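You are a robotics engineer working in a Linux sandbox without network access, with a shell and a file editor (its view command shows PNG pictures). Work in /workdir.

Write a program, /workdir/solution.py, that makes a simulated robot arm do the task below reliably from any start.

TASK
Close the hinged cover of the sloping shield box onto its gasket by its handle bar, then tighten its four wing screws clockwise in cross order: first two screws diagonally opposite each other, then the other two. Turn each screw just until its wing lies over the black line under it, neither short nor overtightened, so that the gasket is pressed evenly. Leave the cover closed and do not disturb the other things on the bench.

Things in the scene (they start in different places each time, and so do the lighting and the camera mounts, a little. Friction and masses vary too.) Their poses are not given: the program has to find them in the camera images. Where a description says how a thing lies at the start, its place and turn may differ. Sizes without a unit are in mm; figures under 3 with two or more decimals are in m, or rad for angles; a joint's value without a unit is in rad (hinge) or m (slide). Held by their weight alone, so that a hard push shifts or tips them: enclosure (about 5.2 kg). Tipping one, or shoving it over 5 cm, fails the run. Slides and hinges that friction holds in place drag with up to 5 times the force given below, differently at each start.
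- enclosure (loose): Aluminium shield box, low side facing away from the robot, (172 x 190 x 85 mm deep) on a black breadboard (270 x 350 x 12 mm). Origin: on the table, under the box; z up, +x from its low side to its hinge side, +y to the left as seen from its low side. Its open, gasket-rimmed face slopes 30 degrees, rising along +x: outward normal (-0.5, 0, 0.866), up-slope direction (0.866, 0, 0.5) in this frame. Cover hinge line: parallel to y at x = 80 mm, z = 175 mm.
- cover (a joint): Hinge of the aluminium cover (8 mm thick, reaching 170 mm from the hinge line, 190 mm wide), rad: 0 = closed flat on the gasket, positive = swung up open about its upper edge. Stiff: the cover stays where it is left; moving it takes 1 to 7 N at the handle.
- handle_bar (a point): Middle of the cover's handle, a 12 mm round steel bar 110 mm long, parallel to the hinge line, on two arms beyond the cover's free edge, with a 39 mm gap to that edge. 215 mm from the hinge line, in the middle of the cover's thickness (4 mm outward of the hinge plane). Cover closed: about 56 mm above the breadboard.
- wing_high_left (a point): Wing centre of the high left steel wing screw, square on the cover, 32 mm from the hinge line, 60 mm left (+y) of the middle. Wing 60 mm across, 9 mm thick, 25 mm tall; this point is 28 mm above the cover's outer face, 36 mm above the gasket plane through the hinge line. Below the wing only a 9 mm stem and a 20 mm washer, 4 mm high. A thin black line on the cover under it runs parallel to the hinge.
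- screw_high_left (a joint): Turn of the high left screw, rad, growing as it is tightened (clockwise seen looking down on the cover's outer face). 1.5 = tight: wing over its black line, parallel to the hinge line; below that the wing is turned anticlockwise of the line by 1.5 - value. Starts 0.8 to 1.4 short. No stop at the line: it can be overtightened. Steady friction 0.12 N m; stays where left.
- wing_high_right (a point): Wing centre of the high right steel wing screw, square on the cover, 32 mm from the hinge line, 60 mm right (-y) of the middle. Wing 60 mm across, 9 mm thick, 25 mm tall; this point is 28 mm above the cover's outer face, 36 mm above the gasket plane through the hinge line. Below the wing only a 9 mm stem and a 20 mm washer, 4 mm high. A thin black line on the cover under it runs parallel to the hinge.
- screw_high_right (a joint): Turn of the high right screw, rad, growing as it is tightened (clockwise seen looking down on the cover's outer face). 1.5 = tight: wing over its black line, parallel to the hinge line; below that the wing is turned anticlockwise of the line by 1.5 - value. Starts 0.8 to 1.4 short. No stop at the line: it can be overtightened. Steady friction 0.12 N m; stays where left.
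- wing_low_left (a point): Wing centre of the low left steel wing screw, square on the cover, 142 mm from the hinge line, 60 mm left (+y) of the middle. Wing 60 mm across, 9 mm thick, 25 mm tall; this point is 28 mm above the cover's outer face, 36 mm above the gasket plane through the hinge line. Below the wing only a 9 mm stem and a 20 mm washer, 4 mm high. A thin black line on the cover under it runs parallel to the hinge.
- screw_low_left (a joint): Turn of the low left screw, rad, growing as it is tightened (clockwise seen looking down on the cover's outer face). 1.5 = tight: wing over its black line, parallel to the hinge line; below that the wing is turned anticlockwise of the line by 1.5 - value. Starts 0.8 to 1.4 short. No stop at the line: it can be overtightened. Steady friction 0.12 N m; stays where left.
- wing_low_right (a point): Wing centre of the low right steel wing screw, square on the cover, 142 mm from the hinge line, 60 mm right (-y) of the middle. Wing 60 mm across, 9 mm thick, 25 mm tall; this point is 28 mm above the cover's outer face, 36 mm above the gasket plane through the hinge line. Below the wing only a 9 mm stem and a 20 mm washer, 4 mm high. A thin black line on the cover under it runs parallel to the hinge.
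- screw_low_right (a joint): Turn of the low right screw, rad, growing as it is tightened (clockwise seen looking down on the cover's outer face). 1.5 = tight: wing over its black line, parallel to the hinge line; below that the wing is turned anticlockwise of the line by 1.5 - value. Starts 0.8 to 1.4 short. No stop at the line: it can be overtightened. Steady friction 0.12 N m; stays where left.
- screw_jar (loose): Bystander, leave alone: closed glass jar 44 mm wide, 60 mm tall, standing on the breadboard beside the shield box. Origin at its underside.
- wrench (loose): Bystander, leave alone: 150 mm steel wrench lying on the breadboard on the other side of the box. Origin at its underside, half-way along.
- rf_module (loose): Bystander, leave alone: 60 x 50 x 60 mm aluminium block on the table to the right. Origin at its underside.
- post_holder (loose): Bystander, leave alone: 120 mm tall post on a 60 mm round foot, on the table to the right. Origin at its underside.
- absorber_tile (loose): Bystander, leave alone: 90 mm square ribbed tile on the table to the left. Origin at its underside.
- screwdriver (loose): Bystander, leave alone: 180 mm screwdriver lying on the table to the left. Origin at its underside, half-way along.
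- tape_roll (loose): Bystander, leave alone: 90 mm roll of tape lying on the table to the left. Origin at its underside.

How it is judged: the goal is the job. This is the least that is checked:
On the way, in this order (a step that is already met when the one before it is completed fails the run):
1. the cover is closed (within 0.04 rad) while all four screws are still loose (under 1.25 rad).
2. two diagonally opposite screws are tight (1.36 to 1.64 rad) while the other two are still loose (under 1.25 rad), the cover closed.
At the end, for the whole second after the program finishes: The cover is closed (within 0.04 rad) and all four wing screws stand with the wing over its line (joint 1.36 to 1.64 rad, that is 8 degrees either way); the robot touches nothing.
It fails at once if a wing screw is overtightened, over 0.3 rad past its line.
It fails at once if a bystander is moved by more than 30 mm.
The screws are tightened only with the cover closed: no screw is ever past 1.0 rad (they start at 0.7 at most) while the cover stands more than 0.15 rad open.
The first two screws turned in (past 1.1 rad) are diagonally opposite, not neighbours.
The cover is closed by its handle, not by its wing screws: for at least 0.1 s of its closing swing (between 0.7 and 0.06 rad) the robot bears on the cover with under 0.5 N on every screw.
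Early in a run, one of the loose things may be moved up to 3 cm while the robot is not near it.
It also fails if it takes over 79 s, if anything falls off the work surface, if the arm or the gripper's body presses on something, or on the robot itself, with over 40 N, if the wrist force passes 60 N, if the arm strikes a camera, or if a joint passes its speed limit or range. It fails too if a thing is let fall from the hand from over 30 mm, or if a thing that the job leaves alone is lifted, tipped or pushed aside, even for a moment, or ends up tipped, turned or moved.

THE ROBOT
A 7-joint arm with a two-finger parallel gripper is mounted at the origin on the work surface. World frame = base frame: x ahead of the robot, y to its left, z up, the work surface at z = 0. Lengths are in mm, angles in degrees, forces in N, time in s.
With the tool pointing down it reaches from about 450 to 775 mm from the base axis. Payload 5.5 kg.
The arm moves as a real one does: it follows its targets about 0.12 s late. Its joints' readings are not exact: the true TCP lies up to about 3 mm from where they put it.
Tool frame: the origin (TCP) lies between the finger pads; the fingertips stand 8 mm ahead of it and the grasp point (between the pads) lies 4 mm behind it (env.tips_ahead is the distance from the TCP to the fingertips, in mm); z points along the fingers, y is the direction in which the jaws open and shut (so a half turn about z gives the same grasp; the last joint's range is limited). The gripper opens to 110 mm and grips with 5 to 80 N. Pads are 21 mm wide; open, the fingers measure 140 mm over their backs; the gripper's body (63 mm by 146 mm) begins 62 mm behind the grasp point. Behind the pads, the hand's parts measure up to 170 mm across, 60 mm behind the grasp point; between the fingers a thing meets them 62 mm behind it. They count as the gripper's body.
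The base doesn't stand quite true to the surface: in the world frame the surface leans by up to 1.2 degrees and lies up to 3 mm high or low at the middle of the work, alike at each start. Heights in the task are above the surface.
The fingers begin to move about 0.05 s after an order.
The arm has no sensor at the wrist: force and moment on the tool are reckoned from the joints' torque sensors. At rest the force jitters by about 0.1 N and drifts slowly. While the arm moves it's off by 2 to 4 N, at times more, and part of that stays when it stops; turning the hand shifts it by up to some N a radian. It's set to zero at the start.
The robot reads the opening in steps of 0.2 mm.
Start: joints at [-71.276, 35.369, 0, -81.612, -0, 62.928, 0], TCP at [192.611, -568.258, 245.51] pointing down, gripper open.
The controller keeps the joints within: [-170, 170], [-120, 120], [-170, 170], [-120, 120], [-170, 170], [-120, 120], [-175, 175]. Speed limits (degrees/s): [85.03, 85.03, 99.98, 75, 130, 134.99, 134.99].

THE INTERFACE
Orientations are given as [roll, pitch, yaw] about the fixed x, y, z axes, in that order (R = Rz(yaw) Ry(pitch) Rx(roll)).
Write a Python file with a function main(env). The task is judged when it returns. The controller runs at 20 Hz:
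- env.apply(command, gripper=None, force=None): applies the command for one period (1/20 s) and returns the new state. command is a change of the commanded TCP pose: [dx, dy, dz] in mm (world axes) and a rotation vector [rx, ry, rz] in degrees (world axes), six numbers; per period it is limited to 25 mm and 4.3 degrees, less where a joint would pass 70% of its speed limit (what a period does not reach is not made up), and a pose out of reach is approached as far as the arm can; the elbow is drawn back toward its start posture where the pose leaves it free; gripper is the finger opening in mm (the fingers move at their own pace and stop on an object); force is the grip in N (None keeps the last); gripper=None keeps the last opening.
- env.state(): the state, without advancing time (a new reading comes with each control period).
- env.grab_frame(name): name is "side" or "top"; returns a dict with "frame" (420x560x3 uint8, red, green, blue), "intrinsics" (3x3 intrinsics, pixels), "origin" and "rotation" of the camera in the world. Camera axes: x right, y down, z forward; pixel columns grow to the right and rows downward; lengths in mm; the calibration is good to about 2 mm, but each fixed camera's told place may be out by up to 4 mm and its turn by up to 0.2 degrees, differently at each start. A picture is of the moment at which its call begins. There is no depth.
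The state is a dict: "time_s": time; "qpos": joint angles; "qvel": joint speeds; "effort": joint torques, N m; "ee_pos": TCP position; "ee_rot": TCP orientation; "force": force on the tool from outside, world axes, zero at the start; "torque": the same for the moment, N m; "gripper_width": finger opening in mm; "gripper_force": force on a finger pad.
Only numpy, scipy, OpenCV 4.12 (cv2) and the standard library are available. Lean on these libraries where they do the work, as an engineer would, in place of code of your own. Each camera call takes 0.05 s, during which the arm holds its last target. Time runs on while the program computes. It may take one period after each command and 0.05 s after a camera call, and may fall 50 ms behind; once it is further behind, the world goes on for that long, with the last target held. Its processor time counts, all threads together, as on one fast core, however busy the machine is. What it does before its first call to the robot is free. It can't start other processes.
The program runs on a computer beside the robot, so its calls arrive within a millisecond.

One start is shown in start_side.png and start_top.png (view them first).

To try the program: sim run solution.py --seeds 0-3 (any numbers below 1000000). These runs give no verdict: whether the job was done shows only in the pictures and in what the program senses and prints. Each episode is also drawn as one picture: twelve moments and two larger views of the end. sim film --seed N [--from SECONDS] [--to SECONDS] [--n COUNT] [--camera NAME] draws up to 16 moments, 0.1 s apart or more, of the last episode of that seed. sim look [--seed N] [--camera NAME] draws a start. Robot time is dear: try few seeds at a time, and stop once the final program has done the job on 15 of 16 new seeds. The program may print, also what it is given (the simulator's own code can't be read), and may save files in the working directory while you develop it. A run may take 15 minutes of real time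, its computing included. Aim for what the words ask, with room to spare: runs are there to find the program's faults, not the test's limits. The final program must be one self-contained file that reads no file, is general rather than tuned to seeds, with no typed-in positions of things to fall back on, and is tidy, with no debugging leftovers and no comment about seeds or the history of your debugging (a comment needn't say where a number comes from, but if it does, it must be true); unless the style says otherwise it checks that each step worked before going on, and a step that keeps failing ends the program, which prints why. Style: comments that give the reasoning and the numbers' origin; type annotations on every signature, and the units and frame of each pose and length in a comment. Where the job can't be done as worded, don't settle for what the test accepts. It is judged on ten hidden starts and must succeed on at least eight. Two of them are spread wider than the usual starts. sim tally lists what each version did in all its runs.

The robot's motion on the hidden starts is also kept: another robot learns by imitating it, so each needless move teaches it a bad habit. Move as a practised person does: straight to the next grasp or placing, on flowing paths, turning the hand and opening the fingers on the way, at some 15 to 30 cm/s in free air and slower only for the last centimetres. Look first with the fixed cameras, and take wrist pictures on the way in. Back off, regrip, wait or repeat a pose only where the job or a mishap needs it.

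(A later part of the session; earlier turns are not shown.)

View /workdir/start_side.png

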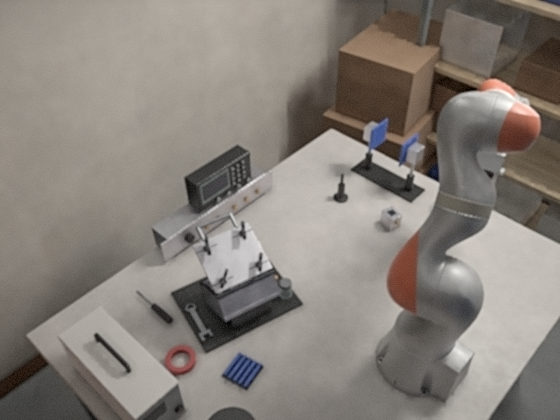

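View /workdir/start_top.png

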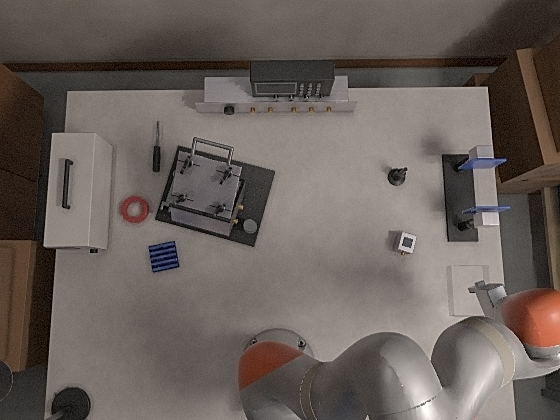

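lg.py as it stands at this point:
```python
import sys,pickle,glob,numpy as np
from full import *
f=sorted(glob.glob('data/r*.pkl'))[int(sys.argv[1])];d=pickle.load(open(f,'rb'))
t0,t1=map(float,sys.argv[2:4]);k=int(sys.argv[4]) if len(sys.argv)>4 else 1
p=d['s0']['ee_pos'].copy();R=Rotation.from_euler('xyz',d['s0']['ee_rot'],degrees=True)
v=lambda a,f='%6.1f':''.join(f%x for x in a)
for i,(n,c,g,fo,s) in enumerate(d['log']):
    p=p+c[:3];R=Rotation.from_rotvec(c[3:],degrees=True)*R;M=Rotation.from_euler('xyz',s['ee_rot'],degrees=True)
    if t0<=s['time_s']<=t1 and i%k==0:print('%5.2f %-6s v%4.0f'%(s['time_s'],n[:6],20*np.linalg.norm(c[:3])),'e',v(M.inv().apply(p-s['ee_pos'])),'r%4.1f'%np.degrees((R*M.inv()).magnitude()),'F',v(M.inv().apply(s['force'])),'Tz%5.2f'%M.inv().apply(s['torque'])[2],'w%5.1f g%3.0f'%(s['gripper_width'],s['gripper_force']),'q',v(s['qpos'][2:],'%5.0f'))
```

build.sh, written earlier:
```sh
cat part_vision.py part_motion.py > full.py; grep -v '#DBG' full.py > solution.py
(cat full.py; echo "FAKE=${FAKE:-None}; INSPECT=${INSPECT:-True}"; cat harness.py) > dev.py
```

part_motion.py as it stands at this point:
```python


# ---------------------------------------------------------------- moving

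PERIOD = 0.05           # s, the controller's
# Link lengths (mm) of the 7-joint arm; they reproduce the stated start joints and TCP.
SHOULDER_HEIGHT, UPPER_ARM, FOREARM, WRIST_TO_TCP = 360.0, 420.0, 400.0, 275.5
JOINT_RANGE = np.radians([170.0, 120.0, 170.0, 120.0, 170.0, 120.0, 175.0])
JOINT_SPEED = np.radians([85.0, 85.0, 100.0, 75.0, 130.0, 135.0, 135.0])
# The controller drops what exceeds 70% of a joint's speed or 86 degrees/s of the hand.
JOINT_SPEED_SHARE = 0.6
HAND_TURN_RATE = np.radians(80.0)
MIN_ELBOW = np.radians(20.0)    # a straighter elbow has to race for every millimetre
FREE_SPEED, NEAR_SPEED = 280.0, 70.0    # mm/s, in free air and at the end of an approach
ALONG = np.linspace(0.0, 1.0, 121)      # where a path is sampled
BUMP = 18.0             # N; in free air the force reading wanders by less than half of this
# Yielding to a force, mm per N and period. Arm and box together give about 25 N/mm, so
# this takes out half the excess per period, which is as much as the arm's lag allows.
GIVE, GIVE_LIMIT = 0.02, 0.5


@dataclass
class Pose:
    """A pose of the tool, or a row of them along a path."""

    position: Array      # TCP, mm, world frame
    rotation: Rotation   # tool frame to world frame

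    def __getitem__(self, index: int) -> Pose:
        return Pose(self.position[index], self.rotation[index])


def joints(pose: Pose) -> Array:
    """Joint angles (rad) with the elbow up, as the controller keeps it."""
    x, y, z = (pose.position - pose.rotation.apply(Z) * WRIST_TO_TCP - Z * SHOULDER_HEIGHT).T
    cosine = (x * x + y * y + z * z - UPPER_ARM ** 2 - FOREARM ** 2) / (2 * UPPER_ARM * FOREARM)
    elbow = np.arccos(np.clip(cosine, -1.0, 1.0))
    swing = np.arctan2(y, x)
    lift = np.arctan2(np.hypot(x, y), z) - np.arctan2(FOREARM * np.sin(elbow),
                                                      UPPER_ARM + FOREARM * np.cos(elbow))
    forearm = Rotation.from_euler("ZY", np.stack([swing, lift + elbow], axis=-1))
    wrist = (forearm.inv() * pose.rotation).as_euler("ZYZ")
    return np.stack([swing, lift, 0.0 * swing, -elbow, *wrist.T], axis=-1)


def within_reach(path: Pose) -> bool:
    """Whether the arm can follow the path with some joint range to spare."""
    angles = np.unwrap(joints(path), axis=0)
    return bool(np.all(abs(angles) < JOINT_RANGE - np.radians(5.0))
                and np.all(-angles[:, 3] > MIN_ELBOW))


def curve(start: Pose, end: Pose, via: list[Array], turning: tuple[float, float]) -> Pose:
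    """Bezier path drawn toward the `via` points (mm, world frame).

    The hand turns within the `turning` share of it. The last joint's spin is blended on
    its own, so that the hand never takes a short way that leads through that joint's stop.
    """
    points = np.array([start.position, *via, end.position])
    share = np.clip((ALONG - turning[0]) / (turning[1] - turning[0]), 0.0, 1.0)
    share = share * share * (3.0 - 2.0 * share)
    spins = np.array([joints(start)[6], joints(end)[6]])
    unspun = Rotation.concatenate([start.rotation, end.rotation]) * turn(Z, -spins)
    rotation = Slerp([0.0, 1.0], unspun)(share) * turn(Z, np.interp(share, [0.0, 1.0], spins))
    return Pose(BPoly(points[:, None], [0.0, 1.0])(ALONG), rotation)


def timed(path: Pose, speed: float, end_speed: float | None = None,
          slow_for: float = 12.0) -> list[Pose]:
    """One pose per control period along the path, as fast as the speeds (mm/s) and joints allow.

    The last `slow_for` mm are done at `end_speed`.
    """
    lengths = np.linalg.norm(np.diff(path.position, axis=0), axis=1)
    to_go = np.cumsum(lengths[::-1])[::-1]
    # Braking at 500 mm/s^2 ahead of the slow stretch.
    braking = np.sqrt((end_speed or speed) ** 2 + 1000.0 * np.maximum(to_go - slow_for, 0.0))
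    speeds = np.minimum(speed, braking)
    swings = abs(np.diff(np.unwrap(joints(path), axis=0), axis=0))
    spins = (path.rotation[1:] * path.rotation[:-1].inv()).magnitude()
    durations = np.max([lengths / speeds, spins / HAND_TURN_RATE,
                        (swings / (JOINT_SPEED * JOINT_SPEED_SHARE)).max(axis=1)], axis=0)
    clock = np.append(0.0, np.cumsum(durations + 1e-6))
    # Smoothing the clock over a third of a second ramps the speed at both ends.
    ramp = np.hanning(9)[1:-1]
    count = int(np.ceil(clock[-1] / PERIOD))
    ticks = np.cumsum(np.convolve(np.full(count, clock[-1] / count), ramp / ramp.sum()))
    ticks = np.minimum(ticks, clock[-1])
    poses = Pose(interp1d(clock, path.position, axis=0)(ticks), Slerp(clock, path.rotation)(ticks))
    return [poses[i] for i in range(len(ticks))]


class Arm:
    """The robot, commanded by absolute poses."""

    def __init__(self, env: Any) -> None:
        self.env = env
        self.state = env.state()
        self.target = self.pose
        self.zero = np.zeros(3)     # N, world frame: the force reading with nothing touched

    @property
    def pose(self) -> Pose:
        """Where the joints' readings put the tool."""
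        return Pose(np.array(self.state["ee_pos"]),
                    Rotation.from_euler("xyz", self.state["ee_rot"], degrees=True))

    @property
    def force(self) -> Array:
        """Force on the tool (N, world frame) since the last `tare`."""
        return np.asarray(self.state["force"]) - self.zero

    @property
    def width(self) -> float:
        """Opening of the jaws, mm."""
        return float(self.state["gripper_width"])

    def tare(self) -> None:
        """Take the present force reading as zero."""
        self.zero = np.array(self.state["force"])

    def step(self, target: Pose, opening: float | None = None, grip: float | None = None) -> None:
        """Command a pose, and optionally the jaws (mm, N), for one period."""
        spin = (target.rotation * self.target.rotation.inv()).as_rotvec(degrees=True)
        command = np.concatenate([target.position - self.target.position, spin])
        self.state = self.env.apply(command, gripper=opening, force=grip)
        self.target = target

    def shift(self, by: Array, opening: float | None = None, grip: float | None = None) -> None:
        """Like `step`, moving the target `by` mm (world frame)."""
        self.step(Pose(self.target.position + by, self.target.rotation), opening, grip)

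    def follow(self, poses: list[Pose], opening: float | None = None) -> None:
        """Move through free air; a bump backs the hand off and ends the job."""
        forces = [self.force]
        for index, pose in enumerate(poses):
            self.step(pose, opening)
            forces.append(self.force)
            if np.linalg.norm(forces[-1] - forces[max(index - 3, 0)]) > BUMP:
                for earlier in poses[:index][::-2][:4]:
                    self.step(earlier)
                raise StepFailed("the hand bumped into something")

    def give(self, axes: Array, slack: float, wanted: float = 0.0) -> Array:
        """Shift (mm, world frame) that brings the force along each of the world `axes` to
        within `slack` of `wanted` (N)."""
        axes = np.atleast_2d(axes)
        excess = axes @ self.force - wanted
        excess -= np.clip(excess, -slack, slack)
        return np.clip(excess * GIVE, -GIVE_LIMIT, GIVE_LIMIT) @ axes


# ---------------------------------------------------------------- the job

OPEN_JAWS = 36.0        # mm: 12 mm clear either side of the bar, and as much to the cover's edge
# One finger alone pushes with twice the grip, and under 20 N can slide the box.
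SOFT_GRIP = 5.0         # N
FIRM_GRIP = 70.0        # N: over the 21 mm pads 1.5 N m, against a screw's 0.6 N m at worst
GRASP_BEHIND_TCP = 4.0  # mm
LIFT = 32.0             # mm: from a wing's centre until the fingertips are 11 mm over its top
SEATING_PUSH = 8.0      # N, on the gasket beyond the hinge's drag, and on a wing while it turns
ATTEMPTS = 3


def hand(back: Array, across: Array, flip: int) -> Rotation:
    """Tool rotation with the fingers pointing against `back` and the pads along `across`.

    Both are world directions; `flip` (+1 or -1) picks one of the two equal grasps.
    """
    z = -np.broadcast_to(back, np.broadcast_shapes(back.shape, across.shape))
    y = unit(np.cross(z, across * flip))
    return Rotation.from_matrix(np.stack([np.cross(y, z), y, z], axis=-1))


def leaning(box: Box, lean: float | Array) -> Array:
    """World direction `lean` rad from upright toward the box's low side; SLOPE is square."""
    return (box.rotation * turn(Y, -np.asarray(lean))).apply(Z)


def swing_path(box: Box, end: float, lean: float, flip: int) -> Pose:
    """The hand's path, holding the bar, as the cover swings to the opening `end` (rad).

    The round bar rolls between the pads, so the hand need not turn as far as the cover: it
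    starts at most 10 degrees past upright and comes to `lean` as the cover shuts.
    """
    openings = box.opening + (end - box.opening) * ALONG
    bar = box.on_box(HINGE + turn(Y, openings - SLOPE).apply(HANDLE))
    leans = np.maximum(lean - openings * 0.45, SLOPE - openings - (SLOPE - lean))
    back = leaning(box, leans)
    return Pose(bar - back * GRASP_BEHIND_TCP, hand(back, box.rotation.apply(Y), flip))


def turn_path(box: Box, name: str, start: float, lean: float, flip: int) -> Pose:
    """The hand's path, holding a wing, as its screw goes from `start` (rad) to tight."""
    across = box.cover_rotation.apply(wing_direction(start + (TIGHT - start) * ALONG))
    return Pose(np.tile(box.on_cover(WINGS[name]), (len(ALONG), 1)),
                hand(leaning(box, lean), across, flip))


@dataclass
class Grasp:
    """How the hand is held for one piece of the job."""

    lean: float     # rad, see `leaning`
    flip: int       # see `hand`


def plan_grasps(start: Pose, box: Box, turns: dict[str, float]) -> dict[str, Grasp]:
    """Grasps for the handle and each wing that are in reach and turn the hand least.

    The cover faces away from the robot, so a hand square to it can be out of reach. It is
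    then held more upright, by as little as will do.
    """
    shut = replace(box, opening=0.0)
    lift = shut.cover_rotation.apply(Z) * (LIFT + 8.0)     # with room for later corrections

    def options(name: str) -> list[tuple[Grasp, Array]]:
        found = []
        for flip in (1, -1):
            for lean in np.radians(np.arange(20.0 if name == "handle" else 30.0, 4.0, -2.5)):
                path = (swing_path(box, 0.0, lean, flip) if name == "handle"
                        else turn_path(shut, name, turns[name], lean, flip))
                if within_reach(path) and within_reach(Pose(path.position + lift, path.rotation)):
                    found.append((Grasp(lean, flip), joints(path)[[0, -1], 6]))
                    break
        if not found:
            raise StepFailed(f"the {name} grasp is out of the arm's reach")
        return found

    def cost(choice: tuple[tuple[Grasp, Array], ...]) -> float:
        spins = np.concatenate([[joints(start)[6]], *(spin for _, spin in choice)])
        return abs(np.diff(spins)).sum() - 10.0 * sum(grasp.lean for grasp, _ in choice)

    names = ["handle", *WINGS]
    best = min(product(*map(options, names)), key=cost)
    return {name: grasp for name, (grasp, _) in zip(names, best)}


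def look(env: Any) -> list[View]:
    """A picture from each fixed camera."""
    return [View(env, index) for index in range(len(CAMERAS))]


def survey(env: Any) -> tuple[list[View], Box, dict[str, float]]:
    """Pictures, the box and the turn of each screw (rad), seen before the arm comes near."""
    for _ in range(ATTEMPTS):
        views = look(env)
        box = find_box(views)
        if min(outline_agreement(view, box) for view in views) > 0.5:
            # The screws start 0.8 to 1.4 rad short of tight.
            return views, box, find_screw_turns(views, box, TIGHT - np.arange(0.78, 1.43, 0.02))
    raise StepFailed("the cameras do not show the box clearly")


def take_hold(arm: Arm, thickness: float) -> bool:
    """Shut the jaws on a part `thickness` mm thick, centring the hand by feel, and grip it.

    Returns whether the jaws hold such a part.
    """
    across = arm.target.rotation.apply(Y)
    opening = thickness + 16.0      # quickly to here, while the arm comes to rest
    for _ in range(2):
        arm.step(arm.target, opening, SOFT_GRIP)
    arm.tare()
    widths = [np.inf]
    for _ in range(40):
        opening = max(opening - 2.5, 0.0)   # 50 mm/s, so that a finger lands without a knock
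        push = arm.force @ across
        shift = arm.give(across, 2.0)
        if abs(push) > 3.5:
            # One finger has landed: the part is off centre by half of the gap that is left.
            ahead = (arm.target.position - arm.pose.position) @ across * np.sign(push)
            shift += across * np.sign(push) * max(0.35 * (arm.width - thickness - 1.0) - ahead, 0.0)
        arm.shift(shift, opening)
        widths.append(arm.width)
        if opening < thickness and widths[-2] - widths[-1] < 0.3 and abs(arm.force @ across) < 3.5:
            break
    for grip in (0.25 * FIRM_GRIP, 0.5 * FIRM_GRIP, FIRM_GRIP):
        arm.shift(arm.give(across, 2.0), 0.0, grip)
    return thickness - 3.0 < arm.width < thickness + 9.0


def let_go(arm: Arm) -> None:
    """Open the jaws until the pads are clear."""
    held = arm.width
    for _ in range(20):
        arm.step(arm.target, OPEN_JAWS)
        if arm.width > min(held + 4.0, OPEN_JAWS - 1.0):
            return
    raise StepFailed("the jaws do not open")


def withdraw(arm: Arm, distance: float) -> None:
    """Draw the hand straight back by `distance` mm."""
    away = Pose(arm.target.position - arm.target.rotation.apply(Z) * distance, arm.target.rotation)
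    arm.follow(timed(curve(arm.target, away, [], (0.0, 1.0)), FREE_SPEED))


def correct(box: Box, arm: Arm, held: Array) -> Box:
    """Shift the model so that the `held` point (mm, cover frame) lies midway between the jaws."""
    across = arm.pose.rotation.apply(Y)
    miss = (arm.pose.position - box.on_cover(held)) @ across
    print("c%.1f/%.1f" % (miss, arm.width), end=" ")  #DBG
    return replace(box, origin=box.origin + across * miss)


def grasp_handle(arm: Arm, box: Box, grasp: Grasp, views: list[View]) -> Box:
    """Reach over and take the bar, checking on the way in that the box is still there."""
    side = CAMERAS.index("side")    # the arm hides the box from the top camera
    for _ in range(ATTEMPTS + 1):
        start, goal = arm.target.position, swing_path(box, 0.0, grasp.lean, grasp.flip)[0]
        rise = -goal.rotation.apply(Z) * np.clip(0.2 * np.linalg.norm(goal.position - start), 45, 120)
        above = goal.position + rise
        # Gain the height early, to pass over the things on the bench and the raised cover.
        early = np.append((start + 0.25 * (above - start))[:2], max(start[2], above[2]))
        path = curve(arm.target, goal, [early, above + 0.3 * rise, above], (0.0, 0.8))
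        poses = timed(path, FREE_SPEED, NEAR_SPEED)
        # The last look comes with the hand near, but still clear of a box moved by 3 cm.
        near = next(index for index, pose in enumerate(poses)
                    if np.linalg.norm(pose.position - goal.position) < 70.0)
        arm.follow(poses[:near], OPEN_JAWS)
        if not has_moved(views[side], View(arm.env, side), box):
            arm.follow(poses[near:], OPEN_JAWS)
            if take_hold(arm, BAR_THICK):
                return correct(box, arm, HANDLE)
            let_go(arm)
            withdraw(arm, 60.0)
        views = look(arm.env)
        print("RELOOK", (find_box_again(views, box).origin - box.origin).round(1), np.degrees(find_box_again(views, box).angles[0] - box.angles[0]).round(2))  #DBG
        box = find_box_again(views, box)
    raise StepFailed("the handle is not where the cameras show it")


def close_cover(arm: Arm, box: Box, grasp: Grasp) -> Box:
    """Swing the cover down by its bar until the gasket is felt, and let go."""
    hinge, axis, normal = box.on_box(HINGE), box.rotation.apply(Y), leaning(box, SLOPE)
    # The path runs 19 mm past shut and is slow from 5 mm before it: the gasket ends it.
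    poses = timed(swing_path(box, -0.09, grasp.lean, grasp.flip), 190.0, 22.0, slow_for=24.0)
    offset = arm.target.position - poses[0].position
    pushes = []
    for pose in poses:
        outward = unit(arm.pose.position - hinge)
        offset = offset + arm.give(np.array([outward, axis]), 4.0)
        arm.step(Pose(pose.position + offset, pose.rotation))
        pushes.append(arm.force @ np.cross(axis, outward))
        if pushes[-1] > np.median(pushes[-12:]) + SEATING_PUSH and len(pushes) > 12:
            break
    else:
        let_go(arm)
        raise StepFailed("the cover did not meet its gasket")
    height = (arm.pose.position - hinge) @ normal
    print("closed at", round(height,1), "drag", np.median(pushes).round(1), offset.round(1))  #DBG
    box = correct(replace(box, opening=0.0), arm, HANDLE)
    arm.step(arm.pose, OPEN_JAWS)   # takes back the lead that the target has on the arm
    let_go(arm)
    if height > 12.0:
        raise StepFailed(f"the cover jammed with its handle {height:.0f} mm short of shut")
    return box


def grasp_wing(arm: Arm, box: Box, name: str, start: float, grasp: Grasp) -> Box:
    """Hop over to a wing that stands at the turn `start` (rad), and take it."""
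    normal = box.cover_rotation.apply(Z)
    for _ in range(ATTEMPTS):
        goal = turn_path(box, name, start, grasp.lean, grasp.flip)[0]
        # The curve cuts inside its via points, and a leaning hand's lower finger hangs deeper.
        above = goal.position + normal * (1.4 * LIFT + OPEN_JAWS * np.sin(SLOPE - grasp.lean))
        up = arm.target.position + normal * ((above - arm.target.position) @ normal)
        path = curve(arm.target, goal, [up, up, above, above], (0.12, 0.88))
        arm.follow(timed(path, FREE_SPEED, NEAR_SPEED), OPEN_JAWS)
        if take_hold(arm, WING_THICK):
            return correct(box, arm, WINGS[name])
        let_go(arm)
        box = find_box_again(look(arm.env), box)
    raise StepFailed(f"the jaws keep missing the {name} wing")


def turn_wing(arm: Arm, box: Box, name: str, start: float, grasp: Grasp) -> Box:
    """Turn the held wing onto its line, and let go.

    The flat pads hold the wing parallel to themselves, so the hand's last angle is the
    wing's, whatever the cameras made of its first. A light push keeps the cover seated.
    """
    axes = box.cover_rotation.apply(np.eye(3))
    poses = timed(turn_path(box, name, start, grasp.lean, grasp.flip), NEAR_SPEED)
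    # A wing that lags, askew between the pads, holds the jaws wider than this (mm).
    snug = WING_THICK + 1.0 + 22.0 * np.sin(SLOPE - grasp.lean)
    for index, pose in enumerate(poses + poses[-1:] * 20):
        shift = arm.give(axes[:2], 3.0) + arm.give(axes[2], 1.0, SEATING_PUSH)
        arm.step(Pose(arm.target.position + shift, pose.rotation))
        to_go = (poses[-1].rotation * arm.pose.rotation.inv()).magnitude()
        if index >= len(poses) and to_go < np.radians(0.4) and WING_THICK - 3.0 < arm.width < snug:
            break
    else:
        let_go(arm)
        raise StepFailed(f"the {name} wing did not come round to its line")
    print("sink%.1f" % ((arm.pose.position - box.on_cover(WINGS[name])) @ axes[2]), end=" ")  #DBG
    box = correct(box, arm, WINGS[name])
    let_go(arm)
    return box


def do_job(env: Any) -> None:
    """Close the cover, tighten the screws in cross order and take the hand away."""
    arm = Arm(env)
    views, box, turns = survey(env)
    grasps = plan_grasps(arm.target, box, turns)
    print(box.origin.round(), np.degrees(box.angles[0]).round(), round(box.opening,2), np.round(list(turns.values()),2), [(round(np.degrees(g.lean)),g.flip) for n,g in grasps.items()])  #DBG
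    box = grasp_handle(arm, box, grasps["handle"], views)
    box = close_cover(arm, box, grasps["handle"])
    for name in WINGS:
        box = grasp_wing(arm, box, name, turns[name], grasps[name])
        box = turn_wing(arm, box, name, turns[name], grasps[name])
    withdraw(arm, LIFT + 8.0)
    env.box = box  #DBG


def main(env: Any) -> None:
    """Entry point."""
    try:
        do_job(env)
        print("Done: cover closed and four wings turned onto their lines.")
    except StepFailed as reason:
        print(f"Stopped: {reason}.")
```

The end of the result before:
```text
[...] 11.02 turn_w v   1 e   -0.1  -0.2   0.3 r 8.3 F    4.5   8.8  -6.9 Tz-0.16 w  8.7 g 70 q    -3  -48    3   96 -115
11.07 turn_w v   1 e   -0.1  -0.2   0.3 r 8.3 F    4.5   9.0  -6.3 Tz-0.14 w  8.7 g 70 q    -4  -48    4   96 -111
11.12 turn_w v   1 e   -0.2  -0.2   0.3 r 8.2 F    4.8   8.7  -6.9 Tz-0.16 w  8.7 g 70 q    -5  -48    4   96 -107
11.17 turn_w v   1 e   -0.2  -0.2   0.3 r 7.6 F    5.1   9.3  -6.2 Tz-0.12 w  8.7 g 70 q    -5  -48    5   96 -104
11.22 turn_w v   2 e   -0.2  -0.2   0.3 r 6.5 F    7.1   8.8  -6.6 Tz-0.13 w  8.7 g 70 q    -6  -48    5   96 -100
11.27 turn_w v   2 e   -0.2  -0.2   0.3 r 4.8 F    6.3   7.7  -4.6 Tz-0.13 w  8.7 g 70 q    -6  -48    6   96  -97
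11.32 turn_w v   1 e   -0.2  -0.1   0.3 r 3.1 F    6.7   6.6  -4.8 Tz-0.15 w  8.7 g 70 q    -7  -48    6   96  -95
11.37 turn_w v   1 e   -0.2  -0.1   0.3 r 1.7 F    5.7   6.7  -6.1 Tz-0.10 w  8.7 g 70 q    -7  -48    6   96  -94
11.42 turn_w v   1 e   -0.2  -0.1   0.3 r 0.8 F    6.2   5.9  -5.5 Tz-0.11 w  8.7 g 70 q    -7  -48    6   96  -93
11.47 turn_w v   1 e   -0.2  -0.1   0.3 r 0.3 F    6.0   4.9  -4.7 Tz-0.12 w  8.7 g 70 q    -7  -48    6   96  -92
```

```bash
cd /workdir; python3 - <<'E'
s=open('part_motion.py').read()
def rep(a,b):
    global s
    assert a in s,a
    s=s.replace(a,b)
rep('''# Yielding to a force, mm per N and period. Arm and box together give about 25 N/mm, so
# this takes out half the excess per period, which is as much as the arm's lag allows.
GIVE, GIVE_LIMIT = 0.02, 0.5''','''# Yielding to a force: mm per N and period, and mm per period at most. The held box is about
# 20 N/mm stiff, so some half of the excess goes each period; the arm's lag forbids much more.
GIVE, GIVE_LIMIT = 0.028, 0.5''')
rep('''FIRM_GRIP = 70.0        # N: over the 21 mm pads 1.5 N m, against a screw's 0.6 N m at worst
GRASP_BEHIND_TCP = 4.0  # mm
''','''BAR_GRIP = 20.0         # N: enough for the hinge's 7 N, and light enough to land softly
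WING_GRIP = 70.0        # N: over the 21 mm pads 1.5 N m, against a screw's 0.6 N m at worst
BAR_BEHIND_TCP = 1.0    # mm; held shallow, the bar keeps the gripper's body clear of the wings
''')
rep("GRASP_BEHIND_TCP","BAR_BEHIND_TCP")
rep("def take_hold(arm: Arm, thickness: float)","def take_hold(arm: Arm, thickness: float, grip: float)")
rep('''    for grip in (0.25 * FIRM_GRIP, 0.5 * FIRM_GRIP, FIRM_GRIP):
        arm.shift(arm.give(across, 2.0), 0.0, grip)''','''    for share in (0.4, 1.0):
        arm.shift(arm.give(across, 2.0), 0.0, share * grip)''')
rep("centring the hand by feel, and grip it.\n\n    Returns whether","centring the hand by feel.\n\n    Then grips with `grip` N and returns whether")
rep("take_hold(arm, BAR_THICK)","take_hold(arm, BAR_THICK, BAR_GRIP)");rep("take_hold(arm, WING_THICK)","take_hold(arm, WING_THICK, WING_GRIP)")
rep('''need not turn as far as the cover: it
    starts at most 10 degrees past upright and comes to `lean` as the cover shuts.''','''need not turn as far as the cover: it
    turns 0.6 times as far, and comes to `lean` as the cover shuts.''')
rep("leans = np.maximum(lean - openings * 0.45, SLOPE - openings - (SLOPE - lean))\n    back = leaning(box, leans)","back = leaning(box, lean - 0.6 * openings)")
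rep('np.arange(20.0 if name == "handle" else 30.0, 4.0, -2.5)','np.arange(30.0, 4.0, -2.5)')
rep('''    # The path runs 19 mm past shut and is slow from 5 mm before it: the gasket ends it.
    poses = timed(swing_path(box, -0.09, grasp.lean, grasp.flip), 190.0, 22.0, slow_for=24.0)
''','''    # The cameras can be a centimetre out on the handle's height, and the bar rolls a little
    # way up the pads. So the path runs 26 mm past shut and is slow from 6 mm before it.
    poses = timed(swing_path(box, -0.12, grasp.lean, grasp.flip), 190.0, 24.0, slow_for=32.0)
''')
rep('''        if pushes[-1] > np.median(pushes[-12:]) + SEATING_PUSH and len(pushes) > 12:
''','''        height = (arm.pose.position - hinge) @ normal
        if pushes[-1] - np.median(pushes[-12:]) > (SEATING_PUSH if height < SHUT_BELOW else BUMP):
''')
rep('''    height = (arm.pose.position - hinge) @ normal
    print''','    print')
rep("if height > 12.0:","if height >= SHUT_BELOW:")
rep("ATTEMPTS = 3\n","SHUT_BELOW = 16.0       # mm of the TCP over the gasket plane: a stop higher up is a jam\nATTEMPTS = 3\n")
open('part_motion.py','w').write(s)
E
INSPECT=2 sh build.sh; sim run dev.py --seeds 1,0;  FAKE="np.array([-22.,20,0])" sh build.sh;  sim run dev.py --seeds 12; python3 chk.py 4
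```

View /workdir/z.png

```text
seed 1: ran (33.71 s, 0.41 s of it while the program computed)
  peaks (forces smoothed over 0.04 s; joint_speed as a share of its limit): {'wrist_N': 27.44, 'joint_speed': 0.6}
  printed:
    [607.  16.  -1.] 175.0 1.0 [0.36 0.6  0.38 0.44] [(15, 1), (25, 1), (30, 1), (30, 1), (22, 1)]
    c-3.3/11.4 closed at -8.4 drag 5.9 [ 0.4 -0.   0.1]
    c2.2/11.4 c1.8/9.0 sink-2.9 c1.0/9.7 c-1.4/8.7 sink-2.3 c-0.9/8.7 c1.7/8.7 sink-2.2 c0.7/8.7 c0.2/9.2 sink-2.2 c-1.1/10.4 Done: cover closed and four wings turned onto their lines.
    time 23.3583
    touch hinge/edge/pressed 4.5 3.5 3.2
seed 0: ran (31.83 s, 0.38 s of it while the program computed)
  peaks (forces smoothed over 0.04 s; joint_speed as a share of its limit): {'wrist_N': 35.94, 'joint_speed': 0.58}
  printed:
    [531.  57.  -1.] 124.0 1.26 [0.54 0.4  0.66 0.44] [(30, 1), (30, 1), (30, 1), (30, 1), (30, 1)]
    c0.1/11.4 closed at 1.6 drag 4.9 [-0.7  1.8  0.8]
    c2.2/11.4 c0.2/8.7 sink-0.2 c-0.2/8.7 c0.7/9.0 sink-0.2 c0.4/8.7 c-0.5/8.7 sink-0.1 c-0.3/8.7 c0.1/8.7 sink-0.1 c0.4/8.7 Done: cover closed and four wings turned onto their lines.
    time 21.0333
    touch hinge/edge/pressed 4.1 3.8 3.7
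seed 0 drawn, picture: /workdir/pics/film_31_0.png
seed 1 drawn, picture: /workdir/pics/film_31_1.png
2 run
seed 12: ran (26.97 s, 0.82 s of it while the program computed)
  peaks (forces smoothed over 0.04 s; joint_speed as a share of its limit): {'wrist_N': 23.69, 'joint_speed': 0.6}
  printed:
    [564. 145.   0.] 145.0 1.04 [0.16 0.48 0.24 0.56] [(30, 1), (30, 1), (30, 1), (30, 1), (30, 1)]
    RELOOK [ 22.1 -19.8   0. ] 0.07
    c1.6/11.4 closed at 1.4 drag 3.3 [-0.9  0.4  0.6]
    c1.4/11.4 c3.8/8.7 sink-0.2 c-0.6/8.7 c-0.3/8.7 sink-0.2 c-0.0/8.7 c0.0/8.7 sink-0.1 c0.1/8.7 c0.2/9.0 sink-0.1 c-0.2/8.7 Done: cover closed and four wings turned onto their lines.
    time 23.475
seed 12 drawn, picture: /workdir/pics/film_32_12.png
1 run
[588. 219.] yaw 154 q0 1.27 moved [-1.  -0.8] -0.25deg q -0.010 0.004 [1.46 1.51 1.52 1.51] Fmax 42 close_cover 7.6s
[531.  57.] yaw 124 q0 1.26 moved [0.1 0.1] -0.00deg q -0.010 -0.006 [1.45 1.49 1.49 1.46] Fmax 45 close_cover 6.8s
[607.  16.] yaw 175 q0 1.00 moved [-1.5 -0.8] -1.15deg q 0.010 -0.000 [1.79 1.49 1.45 1.8 ] Fmax 35 close_cover 7.4s
[586. 125.] yaw 145 q0 1.04 moved [ 0.3 -0.2] 0.12deg q -0.030 0.002 [1.51 1.5  1.5  1.44] Fmax 30 close_cover 7.8s
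```

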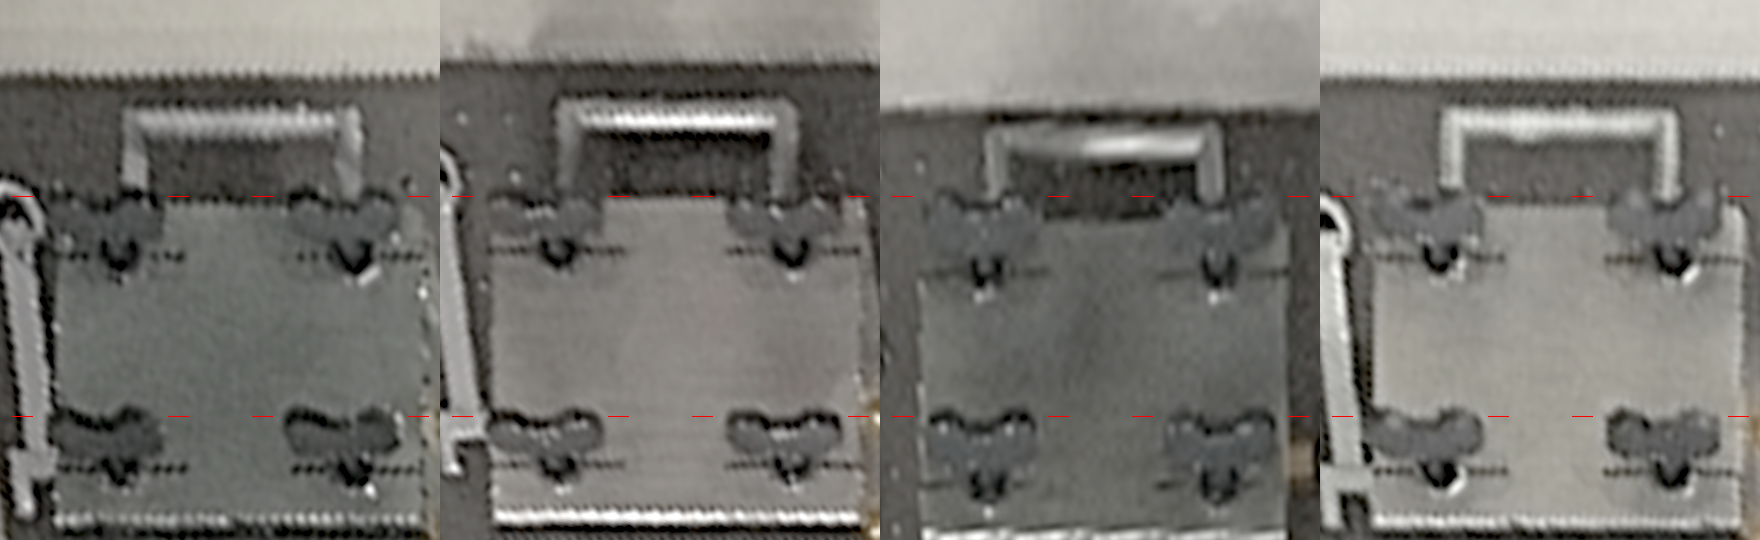

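```bash
cd /workdir; python3 lg.py -3 6.5 7.0; echo; python3 lg.py -2 5 12.5 2
```

```bash
cd /workdir; sim film --seed 1 --from 6.5 --to 11 --n 4 --camera side
```

```text
 6.53 close_ v  24 e    0.3  -0.3   2.7 r 0.4 F    8.7   5.5  -5.4 Tz 0.60 w 11.4 g 20 q    15  -66    8   74  -49
 6.58 close_ v  24 e    0.2  -0.3   2.6 r 0.4 F    8.7   5.2  -5.1 Tz 0.60 w 11.4 g 20 q    15  -66    8   74  -49
 6.63 close_ v  24 e    0.2  -0.2   2.6 r 0.4 F    9.0   4.6  -5.3 Tz 0.60 w 11.4 g 20 q    15  -66    8   74  -49
 6.68 close_ v  24 e    0.2  -0.2   2.6 r 0.4 F    8.8   4.6  -8.3 Tz 0.58 w 11.4 g 20 q    15  -66    8   74  -49
 6.73 close_ v  24 e    0.3  -0.2   3.2 r 0.4 F   13.5  11.1 -36.6 Tz 0.56 w 11.4 g 20 q    15  -66    9   74  -49
 6.78 close_ v  64 e    0.1  -0.0  -0.4 r 0.2 F   14.7  13.2 -40.1 Tz 0.59 w 11.4 g 20 q    15  -66    9   74  -49
 6.83 let_go v   0 e   -0.1   0.1  -1.0 r 0.1 F   12.2   0.4   0.4 Tz 0.54 w 20.6 g  0 q    14  -66    9   74  -49
 6.88 follow v  10 e   -0.1   0.1  -1.1 r 0.1 F   11.2   0.8  -0.8 Tz 0.52 w 30.5 g  0 q    14  -66    9   74  -49
 6.93 follow v  45 e   -0.0   0.0  -2.8 r 0.0 F   11.3   1.1  -0.8 Tz 0.53 w 34.1 g  0 q    14  -66    9   74  -49
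 6.98 follow v 105 e   -0.0   0.0  -6.9 r 0.0 F   12.0   0.9   1.0 Tz 0.55 w 35.3 g  0 q    14  -66    9   74  -49

 5.01 shift  v   1 e    0.0  -0.0   0.1 r 0.0 F   -9.0   4.5  -3.2 Tz 0.70 w 11.9 g  5 q    15  -75  -14   48  -76
 5.11 shift  v   0 e    0.0  -0.0   0.1 r 0.0 F   -8.8   6.4  -4.8 Tz 0.72 w 11.4 g 20 q    14  -75  -14   48  -76
 5.21 close_ v  31 e    0.0  -0.3   1.5 r 0.3 F   -8.9   7.4  -5.3 Tz 0.71 w 11.4 g 20 q    13  -75  -13   48  -76
 5.31 close_ v 119 e   -0.0  -1.2   8.6 r 1.3 F   -9.7   9.5  -6.8 Tz 0.72 w 11.4 g 20 q    13  -75  -13   49  -77
 5.41 close_ v 183 e   -0.0  -1.7  16.5 r 2.6 F   -8.4  10.0  -7.5 Tz 0.68 w 11.4 g 20 q    13  -72  -12   51  -77
 5.51 close_ v 190 e    0.0  -1.3  19.7 r 3.1 F   -9.9   8.5  -5.9 Tz 0.70 w 11.4 g 20 q    12  -69  -12   53  -78
 5.61 close_ v 190 e    0.0  -0.6  20.3 r 3.2 F  -10.3   8.1  -4.8 Tz 0.74 w 11.4 g 20 q    12  -65  -11   57  -79
 5.71 close_ v 190 e    0.0   0.1  20.3 r 3.2 F   -9.4   6.5  -4.3 Tz 0.62 w 11.4 g 20 q    11  -61  -10   60  -80
 5.81 close_ v 190 e    0.1   0.9  20.3 r 3.2 F   -9.5   6.5  -4.0 Tz 0.63 w 11.4 g 20 q    11  -57  -10   64  -80
 5.91 close_ v 190 e    0.1   1.6  20.3 r 3.2 F  -11.9   5.2  -4.8 Tz 0.66 w 11.4 g 20 q    10  -53   -9   67  -81
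 6.01 close_ v 190 e    0.1   2.4  20.3 r 3.2 F  -10.8   3.9  -3.9 Tz 0.59 w 11.4 g 20 q    10  -49   -9   71  -82
 6.11 close_ v 190 e    0.1   3.1  20.2 r 3.3 F  -11.4   3.0  -2.9 Tz 0.65 w 11.4 g 20 q    10  -45   -8   74  -82
 6.21 close_ v 186 e    0.2   3.9  19.9 r 3.2 F  -11.6   1.0  -4.0 Tz 0.65 w 11.4 g 20 q     9  -42   -8   77  -83
 6.31 close_ v 139 e    0.2   3.8  16.7 r 2.8 F  -11.4  -2.5  -1.8 Tz 0.57 w 11.4 g 20 q     9  -38   -7   80  -83
 6.41 close_ v  90 e    0.2   2.8  11.8 r 2.0 F  -12.1  -2.3  -1.9 Tz 0.54 w 11.4 g 20 q     9  -36   -7   83  -83
 6.51 close_ v  37 e    0.2   1.5   6.5 r 1.1 F  -11.3  -1.8  -2.3 Tz 0.40 w 11.4 g 20 q     8  -34   -6   85  -83
 6.61 close_ v  24 e    0.2   0.8   3.4 r 0.6 F  -12.2   1.5  -2.6 Tz 0.44 w 11.4 g 20 q     8  -33   -6   86  -84
 6.71 close_ v  24 e    0.2   0.7   2.7 r 0.4 F  -12.6   3.6  -3.7 Tz 0.57 w 11.4 g 20 q     8  -32   -6   86  -84
 6.81 close_ v  24 e    0.2   0.7   2.7 r 0.4 F  -12.8   1.7  -4.1 Tz 0.45 w 11.4 g 20 q     7  -32   -5   87  -84
 6.91 close_ v  24 e    0.2   0.7   2.7 r 0.4 F  -12.5   1.6  -3.1 Tz 0.49 w 11.4 g 20 q     7  -32   -5   87  -84
 7.01 close_ v  24 e    0.2   0.7   2.7 r 0.4 F  -12.3   0.4  -4.1 Tz 0.42 w 11.4 g 20 q     7  -31   -5   87  -84
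 7.11 close_ v  24 e    0.2   0.8   2.7 r 0.4 F  -11.9   0.9  -3.2 Tz 0.48 w 11.4 g 20 q     7  -31   -4   88  -84
 7.21 close_ v  24 e    0.2   0.8   2.7 r 0.4 F  -11.3   1.3  -2.9 Tz 0.53 w 11.4 g 20 q     6  -31   -4   88  -84
 7.31 close_ v  24 e    0.2   0.8   2.7 r 0.4 F  -12.1   1.2  -3.2 Tz 0.57 w 11.4 g 20 q     6  -30   -4   88  -84
 7.41 close_ v  66 e    0.0  -0.0  -0.2 r 0.1 F  -11.1   2.1 -33.6 Tz 0.54 w 11.4 g 20 q     6  -30   -4   89  -84
 7.51 follow v   6 e   -0.1  -0.3  -1.0 r 0.1 F   -8.8   4.6   0.5 Tz 0.56 w 30.5 g  0 q     6  -30   -4   89  -84
 7.61 follow v  65 e   -0.0  -1.0  -4.2 r 0.0 F   -9.3   4.3   2.1 Tz 0.56 w 35.3 g  0 q     5  -30   -3   89  -84
 7.71 follow v 131 e    0.0  -2.5 -10.7 r 0.0 F   -9.4   3.3   2.0 Tz 0.46 w 35.8 g  0 q     5  -28   -3   90  -85
 7.81 follow v 134 e    0.2  -2.8 -13.5 r 0.0 F   -9.0   3.0   1.3 Tz 0.46 w 36.1 g  0 q     5  -25   -3   92  -85
 7.91 follow v 115 e    0.5  -2.1 -12.7 r 0.0 F   -8.5   3.4   1.6 Tz 0.50 w 36.1 g  0 q     5  -21   -3   95  -85
 8.01 follow v  91 e    0.9  -1.0 -10.6 r 0.4 F   -9.1   2.2   0.5 Tz 0.40 w 36.1 g  0 q     5  -17   -3   98  -85
 8.11 follow v  65 e    1.1  -0.1  -8.0 r 0.9 F   -8.9   2.8  -0.0 Tz 0.47 w 36.1 g  0 q     5  -13   -3  101  -86
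 8.21 follow v  35 e    1.0   0.5  -5.0 r 1.0 F   -9.8   2.8   0.5 Tz 0.47 w 36.1 g  0 q     4   -8   -2  104  -87
 8.31 follow v 114 e    2.1   1.4  -7.0 r 2.4 F   -8.7   2.5   2.0 Tz 0.46 w 36.1 g  0 q     4   -4   -2  106  -88
 8.41 follow v 131 e    5.4   4.2 -11.9 r 6.7 F  -11.3   1.7   2.7 Tz 0.45 w 36.1 g  0 q     4   -1   -2  109  -91
 8.51 follow v 112 e    5.6   5.6  -8.9 r 7.8 F   -9.4   2.1   0.4 Tz 0.38 w 36.1 g  0 q     4   -1   -2  110  -98
 8.61 follow v 108 e    4.9   7.5  -6.5 r 8.4 F  -10.8   1.0   0.8 Tz 0.37 w 36.1 g  0 q     4   -4   -2  110 -106
 8.71 follow v  58 e    3.3   6.4  -4.1 r 6.9 F   -8.9   0.8   0.1 Tz 0.23 w 36.1 g  0 q     4   -8   -3  109 -113
 8.81 follow v  47 e    2.1   2.9  -2.4 r 4.3 F   -9.3   0.8  -0.0 Tz 0.25 w 36.1 g  0 q     4  -11   -3  109 -119
 8.91 follow v  83 e    2.1   5.4  -2.5 r 5.8 F   -8.7  -0.0   1.2 Tz 0.24 w 36.1 g  0 q     4  -12   -3  108 -123
 9.01 follow v 104 e    1.4   8.3  -1.9 r 7.7 F   -7.5  -2.5   1.0 Tz 0.00 w 36.1 g  0 q     4  -15   -3  108 -128
 9.11 follow v 108 e    0.1   9.4  -0.2 r 8.4 F   -8.4   0.4   0.5 Tz 0.25 w 36.1 g  0 q     5  -18   -3  107 -135
 9.21 follow v 107 e   -1.2   8.6   2.9 r 7.7 F   -8.5  -1.6  -0.6 Tz 0.03 w 36.1 g  0 q     5  -22   -4  106 -143
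 9.31 follow v 110 e   -1.2   5.4   6.9 r 4.5 F   -8.1  -2.3  -0.0 Tz-0.05 w 36.1 g  0 q     6  -25   -4  105 -149
 9.41 follow v  99 e    0.0   2.0   8.9 r 1.5 F   -7.2  -1.8   0.9 Tz-0.05 w 36.1 g  0 q     6  -29   -4  103 -152
 9.51 follow v  66 e    1.2   0.1   6.5 r 0.7 F   -7.6  -1.9  -0.0 Tz-0.01 w 36.1 g  0 q     6  -33   -4  101 -153
 9.61 follow v  43 e    1.7  -0.5   4.1 r 0.6 F   -8.0  -2.2   0.0 Tz 0.02 w 36.1 g  0 q     5  -35   -4   99 -153
 9.71 follow v  11 e    2.1  -0.7   0.9 r 0.6 F   -7.6  -3.1   0.3 Tz-0.05 w 36.1 g  0 q     5  -36   -4   98 -153
 9.81 take_h v   0 e    2.3  -0.8  -1.2 r 0.6 F   -8.7  -1.3   0.3 Tz 0.11 w 36.1 g  0 q     5  -37   -3   98 -153
 9.91 shift  v   0 e    2.3  -0.9  -1.7 r 0.6 F   -8.6  -1.2   0.7 Tz 0.10 w 26.6 g  0 q     5  -37   -3   98 -153
10.01 shift  v   0 e    2.3  -0.9  -1.8 r 0.6 F   -8.4  -1.2   0.8 Tz 0.10 w 21.3 g  0 q     5  -37   -3   98 -153
10.11 shift  v   0 e    2.3  -0.9  -1.8 r 0.6 F   -8.7  -1.1   0.5 Tz 0.10 w 16.5 g  0 q     4  -37   -3   98 -153
10.21 shift  v   0 e    2.3  -0.9  -1.8 r 0.6 F   -8.4  -1.3   0.6 Tz 0.09 w 11.4 g  0 q     4  -37   -3   98 -154
10.31 shift  v  25 e    2.3   0.0  -1.9 r 0.6 F   -8.8   2.8   0.3 Tz 0.02 w  9.9 g  5 q     4  -37   -3   98 -154
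10.41 shift  v   0 e    2.3  -0.4  -1.8 r 0.5 F   -7.2  -5.6   0.5 Tz-0.18 w  9.2 g 28 q     4  -37   -3   98 -154
10.51 turn_w v   4 e    2.3  -0.6  -1.7 r 0.4 F   -6.8  -6.4  -0.3 Tz-0.41 w  9.0 g 70 q     4  -37   -2   98 -154
10.61 turn_w v   2 e    2.3  -0.7  -1.4 r 1.4 F   -5.7  -6.4  -3.6 Tz-0.60 w  9.0 g 70 q     4  -37   -2   98 -153
10.71 turn_w v   1 e    2.3  -0.7  -1.4 r 4.7 F   -6.0  -7.1  -6.4 Tz-0.59 w  9.0 g 70 q     3  -37   -2   98 -151
10.81 turn_w v   2 e    2.2  -0.9  -1.4 r 6.9 F   -6.6  -8.2  -6.1 Tz-0.65 w  9.0 g 70 q     2  -37   -1   97 -146
10.91 turn_w v   2 e    2.1  -1.4  -1.5 r 7.6 F   -9.1  -6.3  -4.4 Tz-0.55 w  9.2 g 70 q     1  -37    0   97 -140
11.01 turn_w v   2 e    1.9  -1.6  -1.5 r 7.7 F   -8.6  -5.8  -4.9 Tz-0.60 w  9.2 g 70 q    -0  -37    1   97 -132
11.11 turn_w v   2 e    1.6  -1.9  -1.5 r 7.7 F   -8.3  -4.8  -2.7 Tz-0.53 w  9.2 g 71 q    -2  -37    2   97 -125
11.21 turn_w v   2 e    1.3  -2.2  -1.5 r 7.7 F   -7.0  -2.8  -4.0 Tz-0.42 w  9.4 g 71 q    -3  -37    3   97 -118
11.31 turn_w v   2 e    1.0  -2.4  -1.5 r 7.7 F   -7.3  -3.1  -4.2 Tz-0.46 w  9.4 g 71 q    -4  -37    4   97 -110
11.41 turn_w v   3 e    0.7  -2.6  -1.5 r 7.0 F   -7.8  -1.9  -5.0 Tz-0.33 w  9.4 g 71 q    -5  -37    5   97 -103
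11.51 turn_w v   2 e    0.4  -2.7  -1.6 r 4.3 F   -8.9  -0.8  -3.0 Tz-0.38 w  9.7 g 71 q    -6  -37    5   98  -97
11.61 turn_w v   2 e    0.2  -2.8  -1.6 r 1.2 F   -8.8  -0.1  -5.2 Tz-0.28 w  9.7 g 71 q    -6  -37    6   98  -93
11.71 let_go v   0 e    0.0  -2.7  -1.5 r 0.3 F   -6.3   1.7  -6.2 Tz-0.27 w  9.7 g 71 q    -6  -37    6   98  -92
11.81 follow v   7 e    0.2  -2.5  -2.1 r 0.5 F   -8.5   2.4   2.1 Tz 0.39 w 29.8 g  0 q    -6  -37    5   98  -91
11.91 follow v  67 e    0.2  -2.9  -6.2 r 0.5 F   -8.6   2.0   2.9 Tz 0.35 w 35.3 g  0 q    -5  -37    5   98  -91
12.01 follow v 163 e   -0.7  -2.7 -14.6 r 0.5 F   -7.9   1.9   3.7 Tz 0.35 w 35.8 g  0 q    -5  -35    5   99  -91
12.11 follow v 266 e  -11.5   7.2 -19.5 r 5.0 F   -5.8  -0.4   2.5 Tz 0.41 w 36.1 g  0 q    -5  -33    5  101  -91
12.21 follow v 237 e  -17.9  11.7 -10.9 r 8.2 F   -7.9   0.7  -1.6 Tz 0.32 w 36.1 g  0 q    -4  -33    4  103  -95
12.31 follow v 238 e  -20.6  10.7  -5.9 r 8.9 F   -8.2   0.7  -0.3 Tz 0.29 w 36.1 g  0 q    -2  -35    4  103 -100
12.41 follow v 238 e  -22.2   8.2  -3.4 r 9.0 F   -8.7   1.0  -0.4 Tz 0.27 w 36.1 g  0 q    -1  -39    3  103 -107
```

```text
picture: /workdir/pics/part_1_1.png
```

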